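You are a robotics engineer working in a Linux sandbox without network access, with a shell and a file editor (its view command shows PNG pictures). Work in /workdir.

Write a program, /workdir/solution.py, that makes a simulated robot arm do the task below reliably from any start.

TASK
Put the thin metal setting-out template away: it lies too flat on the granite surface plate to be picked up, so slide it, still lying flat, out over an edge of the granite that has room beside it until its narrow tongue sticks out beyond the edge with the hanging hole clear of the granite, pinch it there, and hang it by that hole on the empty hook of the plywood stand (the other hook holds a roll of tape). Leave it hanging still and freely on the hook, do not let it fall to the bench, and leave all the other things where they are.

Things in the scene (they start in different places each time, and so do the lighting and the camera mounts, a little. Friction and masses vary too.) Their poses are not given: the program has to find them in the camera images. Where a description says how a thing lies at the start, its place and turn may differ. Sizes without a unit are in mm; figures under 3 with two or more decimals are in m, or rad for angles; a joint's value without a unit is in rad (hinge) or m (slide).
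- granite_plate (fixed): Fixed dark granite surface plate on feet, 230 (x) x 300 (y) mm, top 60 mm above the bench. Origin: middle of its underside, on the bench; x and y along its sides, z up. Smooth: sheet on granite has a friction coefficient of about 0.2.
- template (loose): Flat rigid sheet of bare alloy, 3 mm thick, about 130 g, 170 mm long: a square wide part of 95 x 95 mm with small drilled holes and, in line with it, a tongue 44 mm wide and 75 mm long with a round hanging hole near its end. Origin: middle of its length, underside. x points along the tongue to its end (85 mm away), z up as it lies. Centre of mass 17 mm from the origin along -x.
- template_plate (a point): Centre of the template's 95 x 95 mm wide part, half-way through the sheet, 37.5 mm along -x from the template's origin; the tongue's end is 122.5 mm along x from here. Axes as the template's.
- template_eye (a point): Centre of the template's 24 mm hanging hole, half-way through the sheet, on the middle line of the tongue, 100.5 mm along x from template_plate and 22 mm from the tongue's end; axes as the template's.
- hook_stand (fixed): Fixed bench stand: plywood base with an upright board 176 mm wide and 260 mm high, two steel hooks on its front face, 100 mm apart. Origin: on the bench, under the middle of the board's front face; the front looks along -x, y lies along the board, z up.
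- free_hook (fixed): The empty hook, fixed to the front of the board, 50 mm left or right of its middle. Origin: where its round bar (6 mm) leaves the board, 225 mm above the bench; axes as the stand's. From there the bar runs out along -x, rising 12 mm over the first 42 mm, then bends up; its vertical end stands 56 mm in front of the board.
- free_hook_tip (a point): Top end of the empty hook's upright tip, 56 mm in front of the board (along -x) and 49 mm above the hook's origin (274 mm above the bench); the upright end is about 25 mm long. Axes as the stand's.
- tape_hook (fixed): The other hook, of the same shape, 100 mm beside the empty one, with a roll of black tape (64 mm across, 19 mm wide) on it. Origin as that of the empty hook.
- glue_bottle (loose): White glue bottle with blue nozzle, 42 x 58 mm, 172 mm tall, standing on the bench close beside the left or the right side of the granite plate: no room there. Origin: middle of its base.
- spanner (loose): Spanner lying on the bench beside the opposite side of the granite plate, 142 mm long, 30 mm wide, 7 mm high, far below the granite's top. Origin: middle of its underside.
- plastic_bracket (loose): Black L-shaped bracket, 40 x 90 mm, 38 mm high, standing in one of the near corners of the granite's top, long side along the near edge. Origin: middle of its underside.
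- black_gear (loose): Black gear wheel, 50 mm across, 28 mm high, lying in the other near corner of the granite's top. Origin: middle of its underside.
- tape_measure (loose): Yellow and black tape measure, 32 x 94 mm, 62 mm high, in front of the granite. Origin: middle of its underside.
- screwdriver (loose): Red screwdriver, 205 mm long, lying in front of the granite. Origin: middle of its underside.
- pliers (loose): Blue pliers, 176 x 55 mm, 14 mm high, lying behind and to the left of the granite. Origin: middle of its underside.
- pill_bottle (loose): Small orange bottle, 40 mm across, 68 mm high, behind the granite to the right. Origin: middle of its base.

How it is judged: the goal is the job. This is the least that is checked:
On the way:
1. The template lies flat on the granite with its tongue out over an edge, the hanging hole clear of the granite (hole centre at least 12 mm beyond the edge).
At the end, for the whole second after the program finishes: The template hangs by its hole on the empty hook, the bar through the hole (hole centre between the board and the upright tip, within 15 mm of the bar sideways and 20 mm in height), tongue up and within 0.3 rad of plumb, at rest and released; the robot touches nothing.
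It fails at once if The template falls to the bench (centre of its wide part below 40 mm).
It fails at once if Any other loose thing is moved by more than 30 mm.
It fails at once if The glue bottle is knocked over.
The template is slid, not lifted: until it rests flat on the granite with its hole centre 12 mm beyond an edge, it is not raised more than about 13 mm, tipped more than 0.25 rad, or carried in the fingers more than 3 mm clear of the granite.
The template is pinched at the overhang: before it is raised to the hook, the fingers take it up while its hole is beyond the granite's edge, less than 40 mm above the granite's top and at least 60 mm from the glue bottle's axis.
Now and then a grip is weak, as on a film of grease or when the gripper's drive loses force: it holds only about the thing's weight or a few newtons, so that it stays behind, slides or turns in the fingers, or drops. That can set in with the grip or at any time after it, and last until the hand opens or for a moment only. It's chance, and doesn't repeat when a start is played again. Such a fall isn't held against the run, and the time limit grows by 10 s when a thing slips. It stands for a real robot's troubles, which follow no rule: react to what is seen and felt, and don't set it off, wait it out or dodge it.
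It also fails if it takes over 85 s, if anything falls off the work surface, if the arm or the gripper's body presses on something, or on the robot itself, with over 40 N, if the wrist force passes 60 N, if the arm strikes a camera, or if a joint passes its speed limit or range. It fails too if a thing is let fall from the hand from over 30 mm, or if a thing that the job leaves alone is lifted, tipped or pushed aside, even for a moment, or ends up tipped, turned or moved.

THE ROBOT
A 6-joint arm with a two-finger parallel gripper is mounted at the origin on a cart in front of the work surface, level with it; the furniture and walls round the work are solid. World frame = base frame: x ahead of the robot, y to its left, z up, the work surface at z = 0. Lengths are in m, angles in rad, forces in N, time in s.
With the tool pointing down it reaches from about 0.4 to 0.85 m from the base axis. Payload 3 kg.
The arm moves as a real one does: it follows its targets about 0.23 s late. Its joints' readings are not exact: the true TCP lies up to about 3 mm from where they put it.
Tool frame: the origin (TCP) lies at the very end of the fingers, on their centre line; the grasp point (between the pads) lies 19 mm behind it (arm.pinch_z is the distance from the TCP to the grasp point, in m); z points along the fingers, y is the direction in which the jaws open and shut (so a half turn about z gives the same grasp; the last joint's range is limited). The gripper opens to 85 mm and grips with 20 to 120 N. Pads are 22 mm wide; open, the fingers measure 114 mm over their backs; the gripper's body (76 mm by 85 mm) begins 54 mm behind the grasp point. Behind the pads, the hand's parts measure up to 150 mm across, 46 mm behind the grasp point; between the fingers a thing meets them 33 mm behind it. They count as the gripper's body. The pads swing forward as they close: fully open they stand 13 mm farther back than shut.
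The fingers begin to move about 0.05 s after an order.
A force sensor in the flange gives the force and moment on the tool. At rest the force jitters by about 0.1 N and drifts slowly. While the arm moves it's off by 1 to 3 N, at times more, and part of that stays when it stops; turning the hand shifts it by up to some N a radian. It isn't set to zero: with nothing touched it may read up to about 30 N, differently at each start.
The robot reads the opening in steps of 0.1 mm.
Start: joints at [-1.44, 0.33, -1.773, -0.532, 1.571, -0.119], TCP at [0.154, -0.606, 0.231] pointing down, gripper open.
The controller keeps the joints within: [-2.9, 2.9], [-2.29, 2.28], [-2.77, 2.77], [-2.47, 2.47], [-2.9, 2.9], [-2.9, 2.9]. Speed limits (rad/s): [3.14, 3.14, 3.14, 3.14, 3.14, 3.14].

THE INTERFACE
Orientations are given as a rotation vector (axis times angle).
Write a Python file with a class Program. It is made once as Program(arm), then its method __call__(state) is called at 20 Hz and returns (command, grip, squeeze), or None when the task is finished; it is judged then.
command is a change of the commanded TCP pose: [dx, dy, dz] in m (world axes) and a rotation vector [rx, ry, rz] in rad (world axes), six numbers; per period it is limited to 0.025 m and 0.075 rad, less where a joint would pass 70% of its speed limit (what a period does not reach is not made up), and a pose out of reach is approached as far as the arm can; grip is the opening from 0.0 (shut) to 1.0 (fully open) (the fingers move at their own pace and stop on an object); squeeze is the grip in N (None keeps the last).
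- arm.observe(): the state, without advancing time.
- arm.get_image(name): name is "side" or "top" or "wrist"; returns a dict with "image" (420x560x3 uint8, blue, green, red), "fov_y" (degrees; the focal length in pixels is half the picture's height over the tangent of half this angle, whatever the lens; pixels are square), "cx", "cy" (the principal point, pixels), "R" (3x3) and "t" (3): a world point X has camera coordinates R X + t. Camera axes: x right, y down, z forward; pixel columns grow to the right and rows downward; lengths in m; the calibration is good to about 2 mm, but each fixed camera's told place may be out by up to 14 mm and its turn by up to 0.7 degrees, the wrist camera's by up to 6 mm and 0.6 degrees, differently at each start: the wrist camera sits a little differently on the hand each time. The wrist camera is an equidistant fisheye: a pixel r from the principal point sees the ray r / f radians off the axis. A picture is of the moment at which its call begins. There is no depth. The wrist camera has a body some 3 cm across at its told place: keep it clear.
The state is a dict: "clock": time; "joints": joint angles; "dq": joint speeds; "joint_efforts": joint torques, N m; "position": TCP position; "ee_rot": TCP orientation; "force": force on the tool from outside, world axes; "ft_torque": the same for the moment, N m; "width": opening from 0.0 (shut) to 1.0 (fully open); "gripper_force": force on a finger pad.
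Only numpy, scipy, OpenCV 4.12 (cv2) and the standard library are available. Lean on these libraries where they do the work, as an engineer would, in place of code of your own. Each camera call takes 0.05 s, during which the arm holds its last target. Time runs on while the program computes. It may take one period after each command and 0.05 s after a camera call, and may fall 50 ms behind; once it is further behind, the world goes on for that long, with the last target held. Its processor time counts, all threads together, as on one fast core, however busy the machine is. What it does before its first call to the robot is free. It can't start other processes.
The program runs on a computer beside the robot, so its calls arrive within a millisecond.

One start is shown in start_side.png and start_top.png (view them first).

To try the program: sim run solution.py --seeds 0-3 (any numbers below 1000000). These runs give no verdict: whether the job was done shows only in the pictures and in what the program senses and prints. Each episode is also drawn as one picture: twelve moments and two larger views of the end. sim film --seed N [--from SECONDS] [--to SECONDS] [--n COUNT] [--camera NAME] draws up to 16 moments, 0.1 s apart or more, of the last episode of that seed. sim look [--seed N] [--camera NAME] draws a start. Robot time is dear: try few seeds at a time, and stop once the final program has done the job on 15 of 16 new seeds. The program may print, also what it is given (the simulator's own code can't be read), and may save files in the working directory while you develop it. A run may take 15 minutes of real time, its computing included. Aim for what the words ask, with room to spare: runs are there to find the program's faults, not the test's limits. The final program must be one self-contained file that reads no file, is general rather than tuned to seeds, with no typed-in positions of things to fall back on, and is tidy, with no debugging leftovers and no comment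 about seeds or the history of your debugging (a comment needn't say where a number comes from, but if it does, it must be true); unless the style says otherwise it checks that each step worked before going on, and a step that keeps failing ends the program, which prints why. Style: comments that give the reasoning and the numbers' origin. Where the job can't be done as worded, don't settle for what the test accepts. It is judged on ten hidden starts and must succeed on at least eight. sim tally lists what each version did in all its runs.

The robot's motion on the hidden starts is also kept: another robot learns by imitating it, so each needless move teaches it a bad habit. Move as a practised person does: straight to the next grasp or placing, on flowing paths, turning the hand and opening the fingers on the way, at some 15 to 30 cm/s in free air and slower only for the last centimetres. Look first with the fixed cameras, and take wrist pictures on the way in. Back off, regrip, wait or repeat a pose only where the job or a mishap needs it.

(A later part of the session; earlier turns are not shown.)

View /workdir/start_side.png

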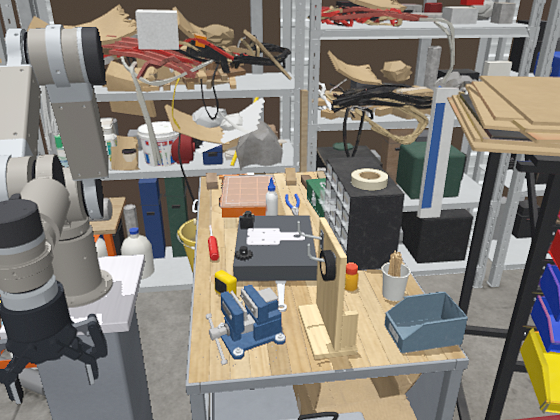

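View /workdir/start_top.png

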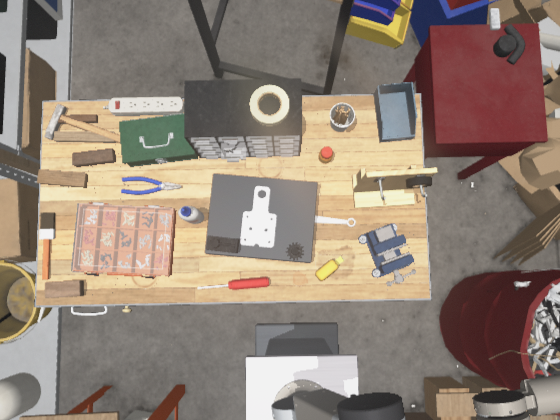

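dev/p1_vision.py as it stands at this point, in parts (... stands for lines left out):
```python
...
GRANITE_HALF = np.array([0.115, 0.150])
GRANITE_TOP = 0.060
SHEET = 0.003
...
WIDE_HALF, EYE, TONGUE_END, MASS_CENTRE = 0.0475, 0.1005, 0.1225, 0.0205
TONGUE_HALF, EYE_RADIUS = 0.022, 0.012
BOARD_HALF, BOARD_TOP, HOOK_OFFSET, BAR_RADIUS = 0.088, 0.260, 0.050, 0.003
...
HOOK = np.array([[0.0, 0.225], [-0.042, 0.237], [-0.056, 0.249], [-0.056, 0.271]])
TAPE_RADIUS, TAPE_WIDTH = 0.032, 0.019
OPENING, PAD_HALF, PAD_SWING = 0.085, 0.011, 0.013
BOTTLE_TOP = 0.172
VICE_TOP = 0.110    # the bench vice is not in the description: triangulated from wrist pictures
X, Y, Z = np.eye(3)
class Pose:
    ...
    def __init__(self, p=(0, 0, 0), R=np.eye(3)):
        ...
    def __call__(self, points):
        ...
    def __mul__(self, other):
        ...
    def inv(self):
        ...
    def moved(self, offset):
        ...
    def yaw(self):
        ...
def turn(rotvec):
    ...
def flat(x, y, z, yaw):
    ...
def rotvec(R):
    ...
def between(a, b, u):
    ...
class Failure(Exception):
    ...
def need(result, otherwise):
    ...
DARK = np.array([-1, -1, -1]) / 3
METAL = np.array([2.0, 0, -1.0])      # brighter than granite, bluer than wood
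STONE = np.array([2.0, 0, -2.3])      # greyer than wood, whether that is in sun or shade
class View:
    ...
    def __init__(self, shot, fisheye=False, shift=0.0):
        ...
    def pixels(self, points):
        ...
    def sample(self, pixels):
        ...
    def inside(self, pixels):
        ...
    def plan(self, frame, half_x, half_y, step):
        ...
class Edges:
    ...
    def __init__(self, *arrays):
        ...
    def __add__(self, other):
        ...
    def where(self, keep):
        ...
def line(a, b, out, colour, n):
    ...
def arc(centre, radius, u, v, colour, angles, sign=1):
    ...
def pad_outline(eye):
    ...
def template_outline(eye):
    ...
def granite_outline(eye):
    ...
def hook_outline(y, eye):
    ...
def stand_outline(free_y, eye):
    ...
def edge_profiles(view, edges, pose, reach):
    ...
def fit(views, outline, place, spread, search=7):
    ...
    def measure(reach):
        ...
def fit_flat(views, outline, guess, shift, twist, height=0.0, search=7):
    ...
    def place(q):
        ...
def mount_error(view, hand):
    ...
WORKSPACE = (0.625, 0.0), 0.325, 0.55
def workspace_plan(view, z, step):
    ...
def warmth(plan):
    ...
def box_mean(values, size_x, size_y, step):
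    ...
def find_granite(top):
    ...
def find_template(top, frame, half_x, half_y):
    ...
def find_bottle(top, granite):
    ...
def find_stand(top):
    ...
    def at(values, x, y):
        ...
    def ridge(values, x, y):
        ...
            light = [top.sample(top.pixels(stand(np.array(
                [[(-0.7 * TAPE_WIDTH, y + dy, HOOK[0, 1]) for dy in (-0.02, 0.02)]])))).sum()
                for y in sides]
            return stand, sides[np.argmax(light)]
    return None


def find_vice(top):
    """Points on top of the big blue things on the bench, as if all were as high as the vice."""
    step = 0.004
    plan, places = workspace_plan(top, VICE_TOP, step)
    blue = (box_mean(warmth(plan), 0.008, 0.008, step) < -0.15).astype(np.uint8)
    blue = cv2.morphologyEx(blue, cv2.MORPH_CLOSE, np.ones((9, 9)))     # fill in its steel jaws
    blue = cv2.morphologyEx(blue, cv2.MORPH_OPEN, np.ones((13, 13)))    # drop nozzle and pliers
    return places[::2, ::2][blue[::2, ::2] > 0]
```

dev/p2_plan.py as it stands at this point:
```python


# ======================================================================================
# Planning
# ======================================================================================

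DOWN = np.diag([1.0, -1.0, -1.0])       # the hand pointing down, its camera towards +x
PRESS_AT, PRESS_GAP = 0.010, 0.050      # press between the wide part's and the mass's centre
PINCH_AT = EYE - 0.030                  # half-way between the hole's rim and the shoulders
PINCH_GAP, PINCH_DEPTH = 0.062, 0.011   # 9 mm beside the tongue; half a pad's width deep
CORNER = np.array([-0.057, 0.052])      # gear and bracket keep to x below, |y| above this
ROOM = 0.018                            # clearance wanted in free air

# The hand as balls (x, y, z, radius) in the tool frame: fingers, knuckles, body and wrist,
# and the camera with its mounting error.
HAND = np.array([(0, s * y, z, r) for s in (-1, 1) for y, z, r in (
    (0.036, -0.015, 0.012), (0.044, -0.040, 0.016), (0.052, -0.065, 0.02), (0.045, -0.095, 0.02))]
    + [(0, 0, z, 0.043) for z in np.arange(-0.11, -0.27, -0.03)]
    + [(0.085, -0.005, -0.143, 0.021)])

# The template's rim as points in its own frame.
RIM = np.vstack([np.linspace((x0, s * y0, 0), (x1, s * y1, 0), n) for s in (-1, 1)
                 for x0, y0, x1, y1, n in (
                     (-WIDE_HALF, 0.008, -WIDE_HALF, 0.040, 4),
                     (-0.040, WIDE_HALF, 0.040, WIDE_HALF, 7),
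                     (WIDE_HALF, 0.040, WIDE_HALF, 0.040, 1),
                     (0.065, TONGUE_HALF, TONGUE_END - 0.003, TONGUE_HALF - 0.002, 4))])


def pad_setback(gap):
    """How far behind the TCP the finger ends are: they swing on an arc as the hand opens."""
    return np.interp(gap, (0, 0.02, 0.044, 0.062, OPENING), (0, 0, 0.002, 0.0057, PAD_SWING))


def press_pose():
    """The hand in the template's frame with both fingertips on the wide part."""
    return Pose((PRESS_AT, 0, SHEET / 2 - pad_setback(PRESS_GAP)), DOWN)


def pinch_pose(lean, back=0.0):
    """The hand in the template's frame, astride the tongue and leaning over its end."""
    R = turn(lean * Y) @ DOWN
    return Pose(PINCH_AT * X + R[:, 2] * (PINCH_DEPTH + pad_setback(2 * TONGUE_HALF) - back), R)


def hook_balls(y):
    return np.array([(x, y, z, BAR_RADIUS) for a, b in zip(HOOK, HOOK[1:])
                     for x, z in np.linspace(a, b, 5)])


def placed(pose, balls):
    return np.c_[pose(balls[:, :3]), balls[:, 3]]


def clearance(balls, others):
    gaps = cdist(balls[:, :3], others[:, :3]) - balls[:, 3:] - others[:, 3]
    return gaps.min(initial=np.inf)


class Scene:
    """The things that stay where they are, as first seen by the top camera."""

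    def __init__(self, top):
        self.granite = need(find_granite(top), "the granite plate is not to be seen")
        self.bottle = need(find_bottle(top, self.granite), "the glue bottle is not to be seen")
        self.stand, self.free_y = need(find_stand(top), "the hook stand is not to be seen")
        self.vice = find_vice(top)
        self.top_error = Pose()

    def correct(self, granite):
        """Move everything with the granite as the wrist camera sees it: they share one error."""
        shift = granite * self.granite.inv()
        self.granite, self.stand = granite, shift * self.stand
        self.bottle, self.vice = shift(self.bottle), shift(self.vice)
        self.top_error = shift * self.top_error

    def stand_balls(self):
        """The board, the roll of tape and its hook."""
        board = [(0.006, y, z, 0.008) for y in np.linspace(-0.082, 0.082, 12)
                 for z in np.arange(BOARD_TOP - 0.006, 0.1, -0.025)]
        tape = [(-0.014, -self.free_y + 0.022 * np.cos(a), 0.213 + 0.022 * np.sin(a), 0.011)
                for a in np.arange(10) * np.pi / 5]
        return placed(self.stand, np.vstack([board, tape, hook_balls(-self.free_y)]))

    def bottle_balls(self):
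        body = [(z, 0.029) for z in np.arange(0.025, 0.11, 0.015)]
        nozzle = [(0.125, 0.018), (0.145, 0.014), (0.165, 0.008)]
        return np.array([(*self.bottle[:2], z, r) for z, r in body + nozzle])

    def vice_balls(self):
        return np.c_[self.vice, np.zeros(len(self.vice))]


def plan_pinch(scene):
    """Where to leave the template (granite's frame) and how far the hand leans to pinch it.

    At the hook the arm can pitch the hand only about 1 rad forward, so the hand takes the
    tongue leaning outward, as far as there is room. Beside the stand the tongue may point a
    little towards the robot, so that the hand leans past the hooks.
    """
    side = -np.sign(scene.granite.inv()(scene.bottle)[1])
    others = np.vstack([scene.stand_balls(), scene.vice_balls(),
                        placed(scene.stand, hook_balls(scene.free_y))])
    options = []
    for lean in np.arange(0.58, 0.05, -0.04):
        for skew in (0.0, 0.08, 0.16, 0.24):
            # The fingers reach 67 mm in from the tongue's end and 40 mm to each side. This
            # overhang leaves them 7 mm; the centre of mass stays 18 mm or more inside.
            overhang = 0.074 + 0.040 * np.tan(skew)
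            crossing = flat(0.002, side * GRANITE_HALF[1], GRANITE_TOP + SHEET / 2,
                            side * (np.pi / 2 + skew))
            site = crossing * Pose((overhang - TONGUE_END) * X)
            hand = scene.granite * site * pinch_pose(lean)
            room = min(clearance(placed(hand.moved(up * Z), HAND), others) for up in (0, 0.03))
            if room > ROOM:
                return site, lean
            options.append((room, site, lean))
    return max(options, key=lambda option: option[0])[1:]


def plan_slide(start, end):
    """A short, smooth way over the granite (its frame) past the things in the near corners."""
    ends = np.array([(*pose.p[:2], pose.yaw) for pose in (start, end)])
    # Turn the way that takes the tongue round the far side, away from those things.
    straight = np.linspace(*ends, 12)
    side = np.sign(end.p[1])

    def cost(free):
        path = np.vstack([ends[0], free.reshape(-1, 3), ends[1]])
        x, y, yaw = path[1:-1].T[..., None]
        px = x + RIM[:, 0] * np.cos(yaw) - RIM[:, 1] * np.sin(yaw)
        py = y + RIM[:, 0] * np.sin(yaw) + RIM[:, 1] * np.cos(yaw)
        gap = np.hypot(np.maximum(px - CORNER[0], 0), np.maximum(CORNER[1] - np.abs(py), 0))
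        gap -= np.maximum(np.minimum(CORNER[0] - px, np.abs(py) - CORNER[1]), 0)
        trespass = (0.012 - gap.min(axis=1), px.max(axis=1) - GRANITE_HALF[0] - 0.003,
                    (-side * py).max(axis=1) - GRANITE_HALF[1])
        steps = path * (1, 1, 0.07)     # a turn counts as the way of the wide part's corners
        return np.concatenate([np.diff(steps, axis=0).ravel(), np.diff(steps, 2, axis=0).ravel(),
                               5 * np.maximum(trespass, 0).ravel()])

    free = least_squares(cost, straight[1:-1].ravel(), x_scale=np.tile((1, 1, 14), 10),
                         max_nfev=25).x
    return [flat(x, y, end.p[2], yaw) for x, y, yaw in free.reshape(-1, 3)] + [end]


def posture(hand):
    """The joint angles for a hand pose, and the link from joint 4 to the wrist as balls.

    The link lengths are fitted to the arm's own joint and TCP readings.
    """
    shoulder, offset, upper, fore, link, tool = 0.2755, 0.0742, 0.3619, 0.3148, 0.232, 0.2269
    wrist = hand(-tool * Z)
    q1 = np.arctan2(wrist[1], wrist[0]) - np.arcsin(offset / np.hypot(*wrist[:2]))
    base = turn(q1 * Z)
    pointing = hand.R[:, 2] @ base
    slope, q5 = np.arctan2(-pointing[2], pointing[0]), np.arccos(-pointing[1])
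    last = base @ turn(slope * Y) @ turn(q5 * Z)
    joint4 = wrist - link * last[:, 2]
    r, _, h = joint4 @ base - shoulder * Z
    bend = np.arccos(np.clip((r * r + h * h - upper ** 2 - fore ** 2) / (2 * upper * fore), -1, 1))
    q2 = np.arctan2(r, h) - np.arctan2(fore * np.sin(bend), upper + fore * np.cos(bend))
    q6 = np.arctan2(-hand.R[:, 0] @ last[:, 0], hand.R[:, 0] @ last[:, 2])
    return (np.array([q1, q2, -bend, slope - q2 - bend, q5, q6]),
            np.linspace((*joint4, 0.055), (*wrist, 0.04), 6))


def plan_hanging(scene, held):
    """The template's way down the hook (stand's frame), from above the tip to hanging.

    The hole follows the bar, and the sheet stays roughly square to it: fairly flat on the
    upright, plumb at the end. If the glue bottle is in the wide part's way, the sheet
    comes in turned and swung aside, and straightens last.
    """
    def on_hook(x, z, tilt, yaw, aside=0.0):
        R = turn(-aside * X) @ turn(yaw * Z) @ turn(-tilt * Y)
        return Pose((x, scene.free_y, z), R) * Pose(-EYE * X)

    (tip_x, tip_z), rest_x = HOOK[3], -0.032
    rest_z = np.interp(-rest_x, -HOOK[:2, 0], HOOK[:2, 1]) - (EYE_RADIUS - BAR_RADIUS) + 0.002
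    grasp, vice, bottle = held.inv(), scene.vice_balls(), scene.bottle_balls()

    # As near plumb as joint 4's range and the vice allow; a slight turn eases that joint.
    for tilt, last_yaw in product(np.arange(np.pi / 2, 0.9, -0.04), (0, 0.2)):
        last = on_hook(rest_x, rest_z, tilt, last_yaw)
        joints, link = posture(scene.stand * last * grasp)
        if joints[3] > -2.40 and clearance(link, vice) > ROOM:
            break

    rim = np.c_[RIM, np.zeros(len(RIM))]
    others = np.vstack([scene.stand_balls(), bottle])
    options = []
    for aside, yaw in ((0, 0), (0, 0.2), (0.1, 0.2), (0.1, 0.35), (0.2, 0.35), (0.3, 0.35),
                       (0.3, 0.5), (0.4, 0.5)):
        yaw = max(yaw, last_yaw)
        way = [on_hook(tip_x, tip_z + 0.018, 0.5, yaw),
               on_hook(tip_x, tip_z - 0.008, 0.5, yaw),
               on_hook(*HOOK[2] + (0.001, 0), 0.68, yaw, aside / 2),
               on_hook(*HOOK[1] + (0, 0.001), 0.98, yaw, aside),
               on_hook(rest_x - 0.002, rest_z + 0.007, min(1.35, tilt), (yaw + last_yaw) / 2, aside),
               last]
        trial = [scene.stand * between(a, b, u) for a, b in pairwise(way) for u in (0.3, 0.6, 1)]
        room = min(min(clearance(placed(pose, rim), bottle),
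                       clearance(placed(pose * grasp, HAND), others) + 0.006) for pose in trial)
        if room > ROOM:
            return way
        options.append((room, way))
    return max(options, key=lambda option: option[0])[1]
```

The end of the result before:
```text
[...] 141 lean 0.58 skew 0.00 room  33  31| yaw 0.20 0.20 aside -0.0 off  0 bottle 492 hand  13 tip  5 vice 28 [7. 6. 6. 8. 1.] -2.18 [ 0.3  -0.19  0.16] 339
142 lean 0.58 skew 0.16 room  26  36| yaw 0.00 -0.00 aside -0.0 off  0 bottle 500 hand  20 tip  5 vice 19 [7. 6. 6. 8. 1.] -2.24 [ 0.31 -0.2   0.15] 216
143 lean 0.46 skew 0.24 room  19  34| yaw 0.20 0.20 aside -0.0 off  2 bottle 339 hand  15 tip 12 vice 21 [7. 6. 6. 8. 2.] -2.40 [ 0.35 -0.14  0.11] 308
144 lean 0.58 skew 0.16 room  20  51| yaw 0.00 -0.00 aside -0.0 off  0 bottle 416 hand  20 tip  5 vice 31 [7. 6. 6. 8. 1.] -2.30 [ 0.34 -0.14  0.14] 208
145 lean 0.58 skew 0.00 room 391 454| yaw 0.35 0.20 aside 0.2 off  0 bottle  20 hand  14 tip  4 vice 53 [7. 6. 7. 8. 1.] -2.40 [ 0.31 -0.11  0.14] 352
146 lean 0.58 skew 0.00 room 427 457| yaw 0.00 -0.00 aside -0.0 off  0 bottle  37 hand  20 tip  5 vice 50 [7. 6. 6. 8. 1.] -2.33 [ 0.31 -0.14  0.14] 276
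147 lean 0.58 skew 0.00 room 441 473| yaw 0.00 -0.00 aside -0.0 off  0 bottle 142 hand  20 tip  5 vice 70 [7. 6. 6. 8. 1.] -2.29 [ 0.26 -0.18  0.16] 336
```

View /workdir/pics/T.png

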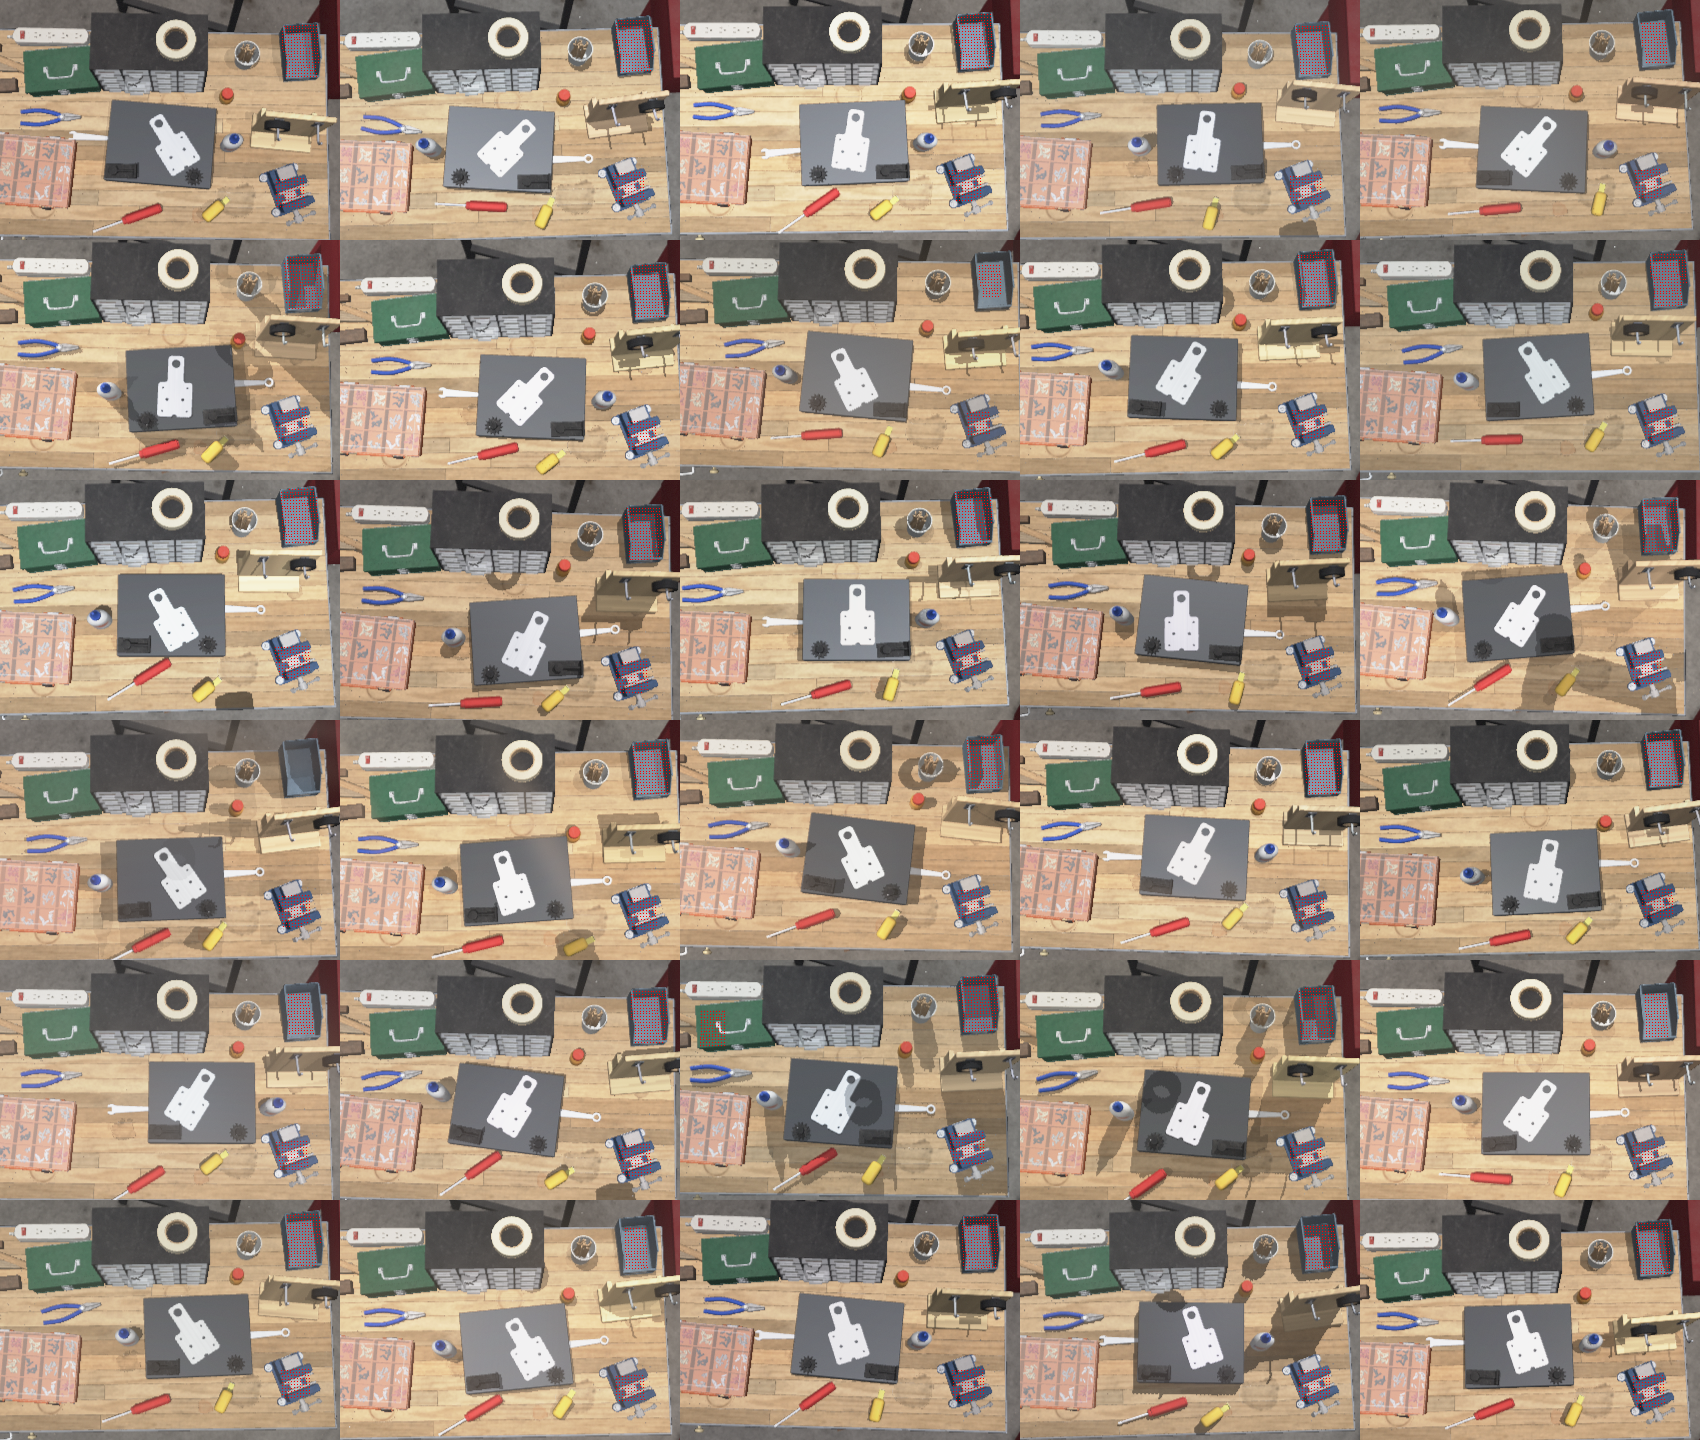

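```bash
cd /workdir; python3 - <<'E'
s=open('dev/p1_vision.py').read()
s=s[:s.index('def find_vice')]+'''def find_vice(top, stand):
    """Points over the bench vice: the hull of the largest blue patch in front of the stand."""
    step = 0.004
    plan, places = top.plan(Pose(stand.p + (-0.2, 0, VICE_TOP)), 0.15, 0.2, step)
    blue = (warmth(plan) < -0.15).astype(np.uint8)
    blue = cv2.morphologyEx(blue, cv2.MORPH_CLOSE, np.ones((5, 5)))     # bridge its steel jaws
    patches, _ = cv2.findContours(blue, cv2.RETR_EXTERNAL, cv2.CHAIN_APPROX_SIMPLE)
    hull = np.zeros_like(blue)
    if patches:
        cv2.fillConvexPoly(hull, cv2.convexHull(max(patches, key=cv2.contourArea)), 1)
    return places[::2, ::2][hull[::2, ::2] > 0]
'''
open('dev/p1_vision.py','w').write(s)
s=open('dev/p2_plan.py').read().replace("find_vice(top)","find_vice(top, self.stand)")
open('dev/p2_plan.py','w').write(s)
E
cat > dev/p3_prog.py <<'E'


# ======================================================================================
# Motion
# ======================================================================================

PERIOD = 0.05
PRESS_FORCE = 10.0
SQUEEZE = 60.0


class Program:
    def __init__(self, arm):
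        self.arm = arm
        self.gap = OPENING
        self.steps = self.job()
        self.sent = None
        self.pressing = False
        self.overdue = False
        self.relief = 0.0
        self.forces = deque(maxlen=4)

    def __call__(self, state):
        self.state = state
        self.forces.append(state["force"])
        if self.sent is None:
            self.sent = self.hand
            self.trail = deque([self.sent] * 6, maxlen=6)
        try:
            next(self.steps)
        except StopIteration:
            return None
        except Failure as failure:
            print("Stopped:", failure)
            return None
        return self.command(), self.gap / OPENING, SQUEEZE

    @property
    def hand(self):
        return Pose(self.state["position"], turn(self.state["ee_rot"]))

    def command(self):
        if self.pressing:
            self.relief += np.clip(1e-5 * (self.felt()[2] - PRESS_FORCE), -3e-4, 3e-4)
        R = Rotation.from_matrix([pose.R for pose in self.trail]).mean().as_matrix()
        target = Pose(np.mean([pose.p for pose in self.trail], axis=0) + self.relief * Z, R)
        step, twist = target.p - self.sent.p, rotvec(target.R @ self.sent.R.T)
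        joints = np.abs(posture(target)[0] - posture(self.sent)[0]).max()
        share = 1 / max(1, np.linalg.norm(step) / 0.024, np.linalg.norm(twist) / 0.072, joints / 0.1)
        self.sent = between(self.sent, target, share)
        return np.r_[step, twist] * share

    def tick(self, pose):
        self.trail.append(pose)
        if self.overdue:
            self.overdue = False
        else:
            yield

    def go(self, goal, speed, spin=1.0, until=None):
        start = self.trail[-1]
        duration = max(np.linalg.norm(goal.p - start.p) / speed,
                       np.linalg.norm(rotvec(goal.R @ start.R.T)) / spin)
        n = max(1, round(duration / PERIOD))
        for k in range(1, n + 1):
            yield from self.tick(between(start, goal, k / n))
            if until and until():
                return True
        return False

    def hold(self, duration, until=None):
        for _ in range(round(duration / PERIOD)):
            yield from self.tick(self.trail[-1])
            if until and until():
                return True
        return False

    def arrive(self, within):
        goal = self.trail[-1].p + self.relief * Z
        yield from self.hold(0.8, lambda: np.linalg.norm(self.hand.p - goal) < within)

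    def halt(self, pose):
        self.trail.extend([pose] * self.trail.maxlen)

    def tare(self):
        self.zero = np.mean(self.forces, axis=0)

    def felt(self):
        return self.state["force"] - self.zero

    def look(self):
        self.state = self.arm.observe()
        self.overdue = True
        return View(self.arm.get_image("wrist"), True, self.hand.R @ self.mount)

    # ---- The job ----

    def job(self):
        self.mount = np.zeros(3)
        self.mount, support = mount_error(self.look(), self.hand)
        top = View(self.arm.get_image("top"))
        scene = self.scene = Scene(top)
        lying = scene.granite * Pose((GRANITE_TOP + SHEET / 2) * Z)
        self.template = need(find_template(top, lying, *GRANITE_HALF), "no template")
        site, lean = plan_pinch(scene)
        way = plan_slide(scene.granite.inv() * self.template, site)
        print('mount', self.mount * 1000, support, 'lean', lean, 'site', site.p, site.yaw)

        self.gap = PRESS_GAP
        above = (self.template * press_pose()).moved(0.13 * Z)
        back = self.hand.p - above.p
        yield from self.go(above.moved(0.08 * back / np.linalg.norm(back)), 0.28)
        yield from self.go(above.moved(-0.03 * Z), 0.22)
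        view = self.look()
        granite, s1 = fit_flat([view], granite_outline, scene.granite, 0.03, 0.05, 0.003)
        guess = granite * scene.granite.inv() * self.template
        scene.correct(granite)
        self.template, s2 = fit_flat([view], template_outline, guess, 0.008, 0.06, 0.003)
        print('granite', granite.p * 1000, s1, 'template', self.template.p * 1000, s2, scene.top_error.p)
        yield from self.go((self.template * press_pose()).moved(0.03 * Z), 0.18)
        self.template, s2 = fit_flat([self.look()], template_outline, self.template, 0.005, 0.04, 0.003)
        print('template', self.template.p * 1000, s2)
        press = self.template * press_pose()
        yield from self.go(press.moved(0.006 * Z), 0.08)
        yield from self.go(press.moved(0.003 * Z), 0.012)
        self.tare()
        touched = yield from self.go(press.moved(-0.010 * Z), 0.012, until=lambda: self.felt()[2] > 4)
        print('touch', touched, (self.hand.p - press.p) * 1000, self.state['clock'])
        level = self.hand.p[2] - press_pose().p[2]
        self.halt(Pose((*press.p[:2], self.hand.p[2] - 0.0003), press.R))
        self.pressing = True
        yield from self.hold(0.5)
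        base = flat(*scene.granite.p[:2], level - GRANITE_TOP - SHEET / 2, scene.granite.yaw)
        for pose in way:
            yield from self.go(base * pose * press_pose(), 0.10, 0.9)
        yield from self.arrive(0.002)
        view = self.look()
        self.pressing = False
        guess = self.hand * press_pose().inv()
        self.template, s2 = fit_flat([view], template_outline, guess, 0.01, 0.12, 0.001)
        granite, s1 = fit_flat([view], granite_outline, base, 0.005, 0.02, 0.001)
        print('slid', (guess.inv() * self.template).p * 1000, (guess.inv() * self.template).yaw, s2,
              (granite.p - base.p) * 1000, s1, self.relief, self.state['clock'])
        self.template.p[2] = level + self.relief
        self.halt(self.trail[-1].moved(self.relief * Z))
        self.relief = 0.0

        yield from self.go(self.trail[-1].moved(0.015 * Z), 0.10)
        self.gap = PINCH_GAP
        yield from self.go(self.template * pinch_pose(lean, 0.042), 0.18)
        yield from self.go(self.template * pinch_pose(lean, 0.025), 0.08)
        t2, s2 = fit_flat([self.look()], template_outline, self.template, 0.005, 0.05, 0.0)
        print('over', (self.template.inv() * t2).p * 1000, (self.template.inv() * t2).yaw, s2)
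        self.template = t2
        yield from self.go(self.template * pinch_pose(lean), 0.08)
        yield from self.arrive(0.002)
        self.gap = 0.0
        yield from self.hold(0.6)
        print('grip', self.state['width'] * 85, self.state['gripper_force'], self.state['clock'])
        self.held = pinch_pose(lean).inv()
        self.see_held(self.look())
        start = self.trail[-1]
        yield from self.go(start.moved(0.06 * Z), 0.15)
        self.see_held(self.look())
        way = plan_hanging(scene, self.held)
        entry = scene.stand * way[0] * self.held.inv()
        upright = Pose(start.p + 0.17 * Z, turn(start.yaw * Z) @ DOWN)
        upright.p[0] = min(upright.p[0], entry.p[0] - 0.06)
        yield from self.go(upright, 0.25)
        self.see_held(self.look())
        before = entry.moved(scene.stand.R @ (-0.07, 0, 0.02))
        yield from self.go(before, 0.25)
        yield from self.go(entry.moved(scene.stand.R @ (-0.04, 0, 0.015)), 0.1)
        views = [self.look()]
        self.see_held(views[-1])
        self.see_stand(views, 0.012)
        entry = scene.stand * way[0] * self.held.inv()
        yield from self.go(entry, 0.1)
        views.append(self.look())
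        self.see_held(views[-1])
        self.see_stand(views, 0.005)
        way = plan_hanging(scene, self.held)
        yield from self.go(scene.stand * way[0] * self.held.inv(), 0.05)
        yield from self.arrive(0.002)
        self.look()
        self.tare()
        for pose in way[1:]:
            if (yield from self.go(scene.stand * pose * self.held.inv(), 0.05, 0.6,
                                   until=lambda: np.linalg.norm(self.felt()) > 10)):
                raise Failure('bump')
        yield from self.arrive(0.001)
        self.see_held(self.look())
        print('release', self.state['clock'], self.felt())
        self.gap = PINCH_GAP
        yield from self.hold(0.3)
        yield from self.go(self.trail[-1] * Pose(-0.07 * Z), 0.15)
        for _ in range(16):
            self.look()
            yield from self.hold(0.2)

    def see_held(self, view):
        pinch = self.held(PINCH_AT * X)
        hand, held = self.hand, self.held

        def place(q):
            return Pose(pinch + (q[0], q[3], q[1]), turn((q[4], q[2], q[5]))) * Pose(-pinch) * held
        q, support = fit([view], template_outline, lambda q: hand * place(q),
                         (0.004, 0.004, 0.08, 0.002, 0.02, 0.02))
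        print('held %.2f' % self.state['clock'], q * 1000, support)
        if support > 0.35:
            self.held = place(q)

    def see_stand(self, views, shift):
        scene = self.scene
        stand, support = fit_flat(views, partial(stand_outline, scene.free_y), scene.stand, shift, 0.05, 0.003)
        print('stand', (scene.stand.inv() * stand).p * 1000, stand.yaw - scene.stand.yaw, support)
        scene.stand = stand
E
cat > dev/p9_log.py <<'E'


import pickle as _pickle, time as _time
np.set_printoptions(precision=2, suppress=True, linewidth=200)
_Inner = Program
class _Arm:
    def __init__(s, arm): s.arm=arm; s.pics=[]; s.pinch_z=arm.pinch_z
    def observe(s): return s.arm.observe()
    def get_image(s, n):
        st=s.arm.observe(); d=s.arm.get_image(n); s.pics.append(dict(d,name=n,st=st)); return d
_fits=[]; _fit=fit; _now=[0]
def fit(views, outline, place, spread, search=7):
    q,sup=_fit(views,outline,place,spread,search)
    if views[-1].fisheye:
        p=place(q); v=views[-1]
        _fits.append((id(v.image),v.pixels(p(outline(p.inv()(v.eye)).points)),sup))
    return q,sup
class Program:
    def __init__(s, arm): s.arm=_Arm(arm); s.p=_Inner(s.arm); s.log=[]
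    def __call__(s, st):
        try: r=s.p(st)
        except Exception:
            import traceback; print(traceback.format_exc()); r=None
        s.log.append(dict(st,cp=s.p.sent.p,cR=s.p.sent.R,gap=s.p.gap))
        if r is None:
            for p in s.arm.pics: p['fits']=[f[1:] for f in _fits if f[0]==id(p['image'])]
            _pickle.dump((s.log,s.arm.pics),open('/workdir/data/run_%d.pkl'%_time.time_ns(),'wb'))
        return r
E
cat > dev/go.sh <<'E'
#!/bin/bash
# usage: go.sh seed...   (one sim call per seed, so that the logs can be named)
cd /workdir; cat dev/p0_head.py dev/p1_vision.py dev/p2_plan.py dev/p3_prog.py > solution.py
cat solution.py dev/p9_log.py $EXTRA > dev/logged.py
for s in "$@"; do sim run dev/logged.py --seeds $s | grep -v '^1 run'; mv data/run_1[0-9][0-9][0-9][0-9][0-9][0-9][0-9]*.pkl data/log_$s.pkl; done
E
cat > dev/show.py <<'E'
import pickle,sys,cv2,numpy as np
log,pics=pickle.load(open(f'data/log_{sys.argv[1]}.pkl','rb'))
a=int(sys.argv[2]) if len(sys.argv)>2 else 0; b=int(sys.argv[3]) if len(sys.argv)>3 else a+16
I=[]
for i,p in list(enumerate(pics))[a:b]:
    im=(255*(p['image']/255)**.75).astype('u1')
    for px,s in p['fits']:
        for u in px:
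            if abs(u).max()<2000: cv2.circle(im,tuple(np.rint(u*8).astype(int)),8,(0,0,255),-1,cv2.LINE_AA,3)
    cv2.putText(im,'%d %.2f '%(i,p['st']['clock'])+' '.join('%.2f'%f[1] for f in p['fits']),(5,20),0,.7,(0,255,0),2); I.append(im)
w=4 if len(I)>9 else 3
while len(I)%w: I.append(I[0]*0)
cv2.imwrite('pics/s.png',np.vstack([np.hstack(I[i:i+w]) for i in range(0,len(I),w)]))
E
cat > dev/trace.py <<'E'
import pickle,sys,numpy as np
np.set_printoptions(precision=1,suppress=True,linewidth=200,floatmode='fixed')
log,pics=pickle.load(open(f'data/log_{sys.argv[1]}.pkl','rb')); f0=log[0]['force']; t0=log[0]['ft_torque']
for l in log[::int(sys.argv[4]) if len(sys.argv)>4 else 1]:
    if float(sys.argv[2])<=l['clock']<=float(sys.argv[3]): print('%.2f'%l['clock'],l['position']*1000,'lag',(l['position']-l['cp'])*1000,'F',l['force']-f0,'M',(l['ft_torque']-t0)*100,'w %.1f g %.0f'%(l['width']*85,l['gripper_force']))
E
chmod +x dev/go.sh; OMP_NUM_THREADS=1 python3 dev/t3.py | awk '{print $1,$3,$5,$7,$8,$15}' | paste - - - -; dev/go.sh 5; python3 dev/show.py 5 0 16
```

View /workdir/pics/s.png

```text
0 0.58 0.00 391 408| 0	1 0.58 0.00 33 42| 2	2 0.06 0.24 66 13| 32	3 0.18 0.24 20 48| 16
4 0.38 0.08 25 20| 16	5 0.42 0.08 25 18| 7	6 0.58 0.00 368 406| 0	7 0.58 0.00 408 411| 0
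8 0.58 0.00 30 37| 5	9 0.58 0.08 19 35| 0	10 0.58 0.00 415 415| 0	11 0.58 0.00 27 24| 0
100 0.58 0.00 367 377| 0	101 0.58 0.00 377 386| 0	102 0.58 0.00 376 415| 0	103 0.58 0.00 30 32| 5
104 0.58 0.16 24 20| 5	105 0.58 0.00 397 413| 0	106 0.58 0.00 384 368| 0	107 0.58 0.24 32 20| 0
108 0.50 0.00 30 21| 0	109 0.58 0.00 425 433| 0	110 0.58 0.00 400 407| 0	111 0.26 0.16 19 19| 21
112 0.50 0.00 27 18| 9	113 0.42 0.24 27 18| 14	114 0.58 0.00 28 21| 0	115 0.58 0.00 34 20| 0
116 0.58 0.08 21 42| 2	117 0.50 0.16 23 19| 7	118 0.58 0.00 417 455| 0	119 0.42 0.08 18 21| 5
120 0.58 0.00 410 397| 0	121 0.06 0.00 21 16| 32	122 0.58 0.00 419 415| 2	123 0.50 0.00 26 19| 9
124 0.58 0.00 398 397| 0	125 0.42 0.24 24 19| 5	126 0.58 0.16 35 21| 0	127 0.58 0.24 32 40| 5
128 0.58 0.00 18 38| 0	129 0.18 0.16 34 18| 23	130 0.58 0.00 411 394| 0	131 0.54 0.00 36 21| 0
132 0.46 0.24 22 59| 9	133 0.46 0.00 18 31| 2	134 0.30 0.24 21 34| 16	135 0.54 0.00 42 21| 2
136 0.58 0.00 417 414| 0	137 0.38 0.08 25 20| 7	138 0.58 0.00 358 340| 0	139 0.58 0.00 39 20| 0
140 0.50 0.00 19 29| 2	141 0.38 0.00 26 18| 14	142 0.46 0.16 20 20| 5	143 0.26 0.24 13 10| 16
144 0.58 0.16 20 21| 0	145 0.58 0.00 391 430| 0	146 0.58 0.00 427 432| 0	147 0.58 0.00 441 445| 0
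seed 5: ran (22.37 s, 0.12 s of it while the program computed)
  peaks (forces smoothed over 0.04 s; joint_speed as a share of its limit): {'wrist_N': 35.02, 'joint_speed': 0.35}
  printed:
    mount [-5.16 -2.43 -0.89] 0.9285714285714286 lean 0.4199999999999998 site [ 0.01 -0.1   0.06] -1.6507963267948966
    granite [530.29  59.12  -5.17] 1.0 template [504.83  48.02  60.51] 1.0 [ 0.   -0.   -0.01]
    template [505.02  48.1   60.33] 1.0
    touch True [ 0.56 -0.33  0.65] 4.5667
    slid [0.08 6.02 1.53] -0.026297839545872483 0.25609756097560976 [-1.66 -0.04 -0.07] 0.47058823529411764 0.0017434520372592807 7.8667
    over [-6.42  1.59  0.  ] -0.01814999249574869 0.18292682926829268
    grip 0.0 0.0 10.1667
    held 10.17 [  0.93   4.28 -20.62  -0.17 -11.2   13.4 ] 0.1951219512195122
    held 10.57 [  2.14   0.71 -69.11   0.29  -4.08  -5.39] 0.1951219512195122
    held 11.02 [  3.73   3.38 -66.6    0.1    9.33   2.67] 0.15853658536585366
    held 13.17 [-2.86  0.44 -0.3   1.23 13.07 -0.56] 0.18292682926829268
    stand [-0.13 -0.35  3.18] 0.010681736805351628 0.6666666666666666
    held 13.57 [  7.27  -2.52 -67.92  -0.1   28.6   -8.47] 0.15853658536585366
    stand [ 0.52 -0.18  0.52] -0.01328865693844032 0.5958904109589042
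    held 17.12 [ 0.58  5.55 48.95 -0.78 -4.12 25.66] 0.06097560975609756
    release 17.1167 [-2.57 -0.51 -3.64]
seed 5 drawn, picture: /workdir/pics/film_16_5.png
```

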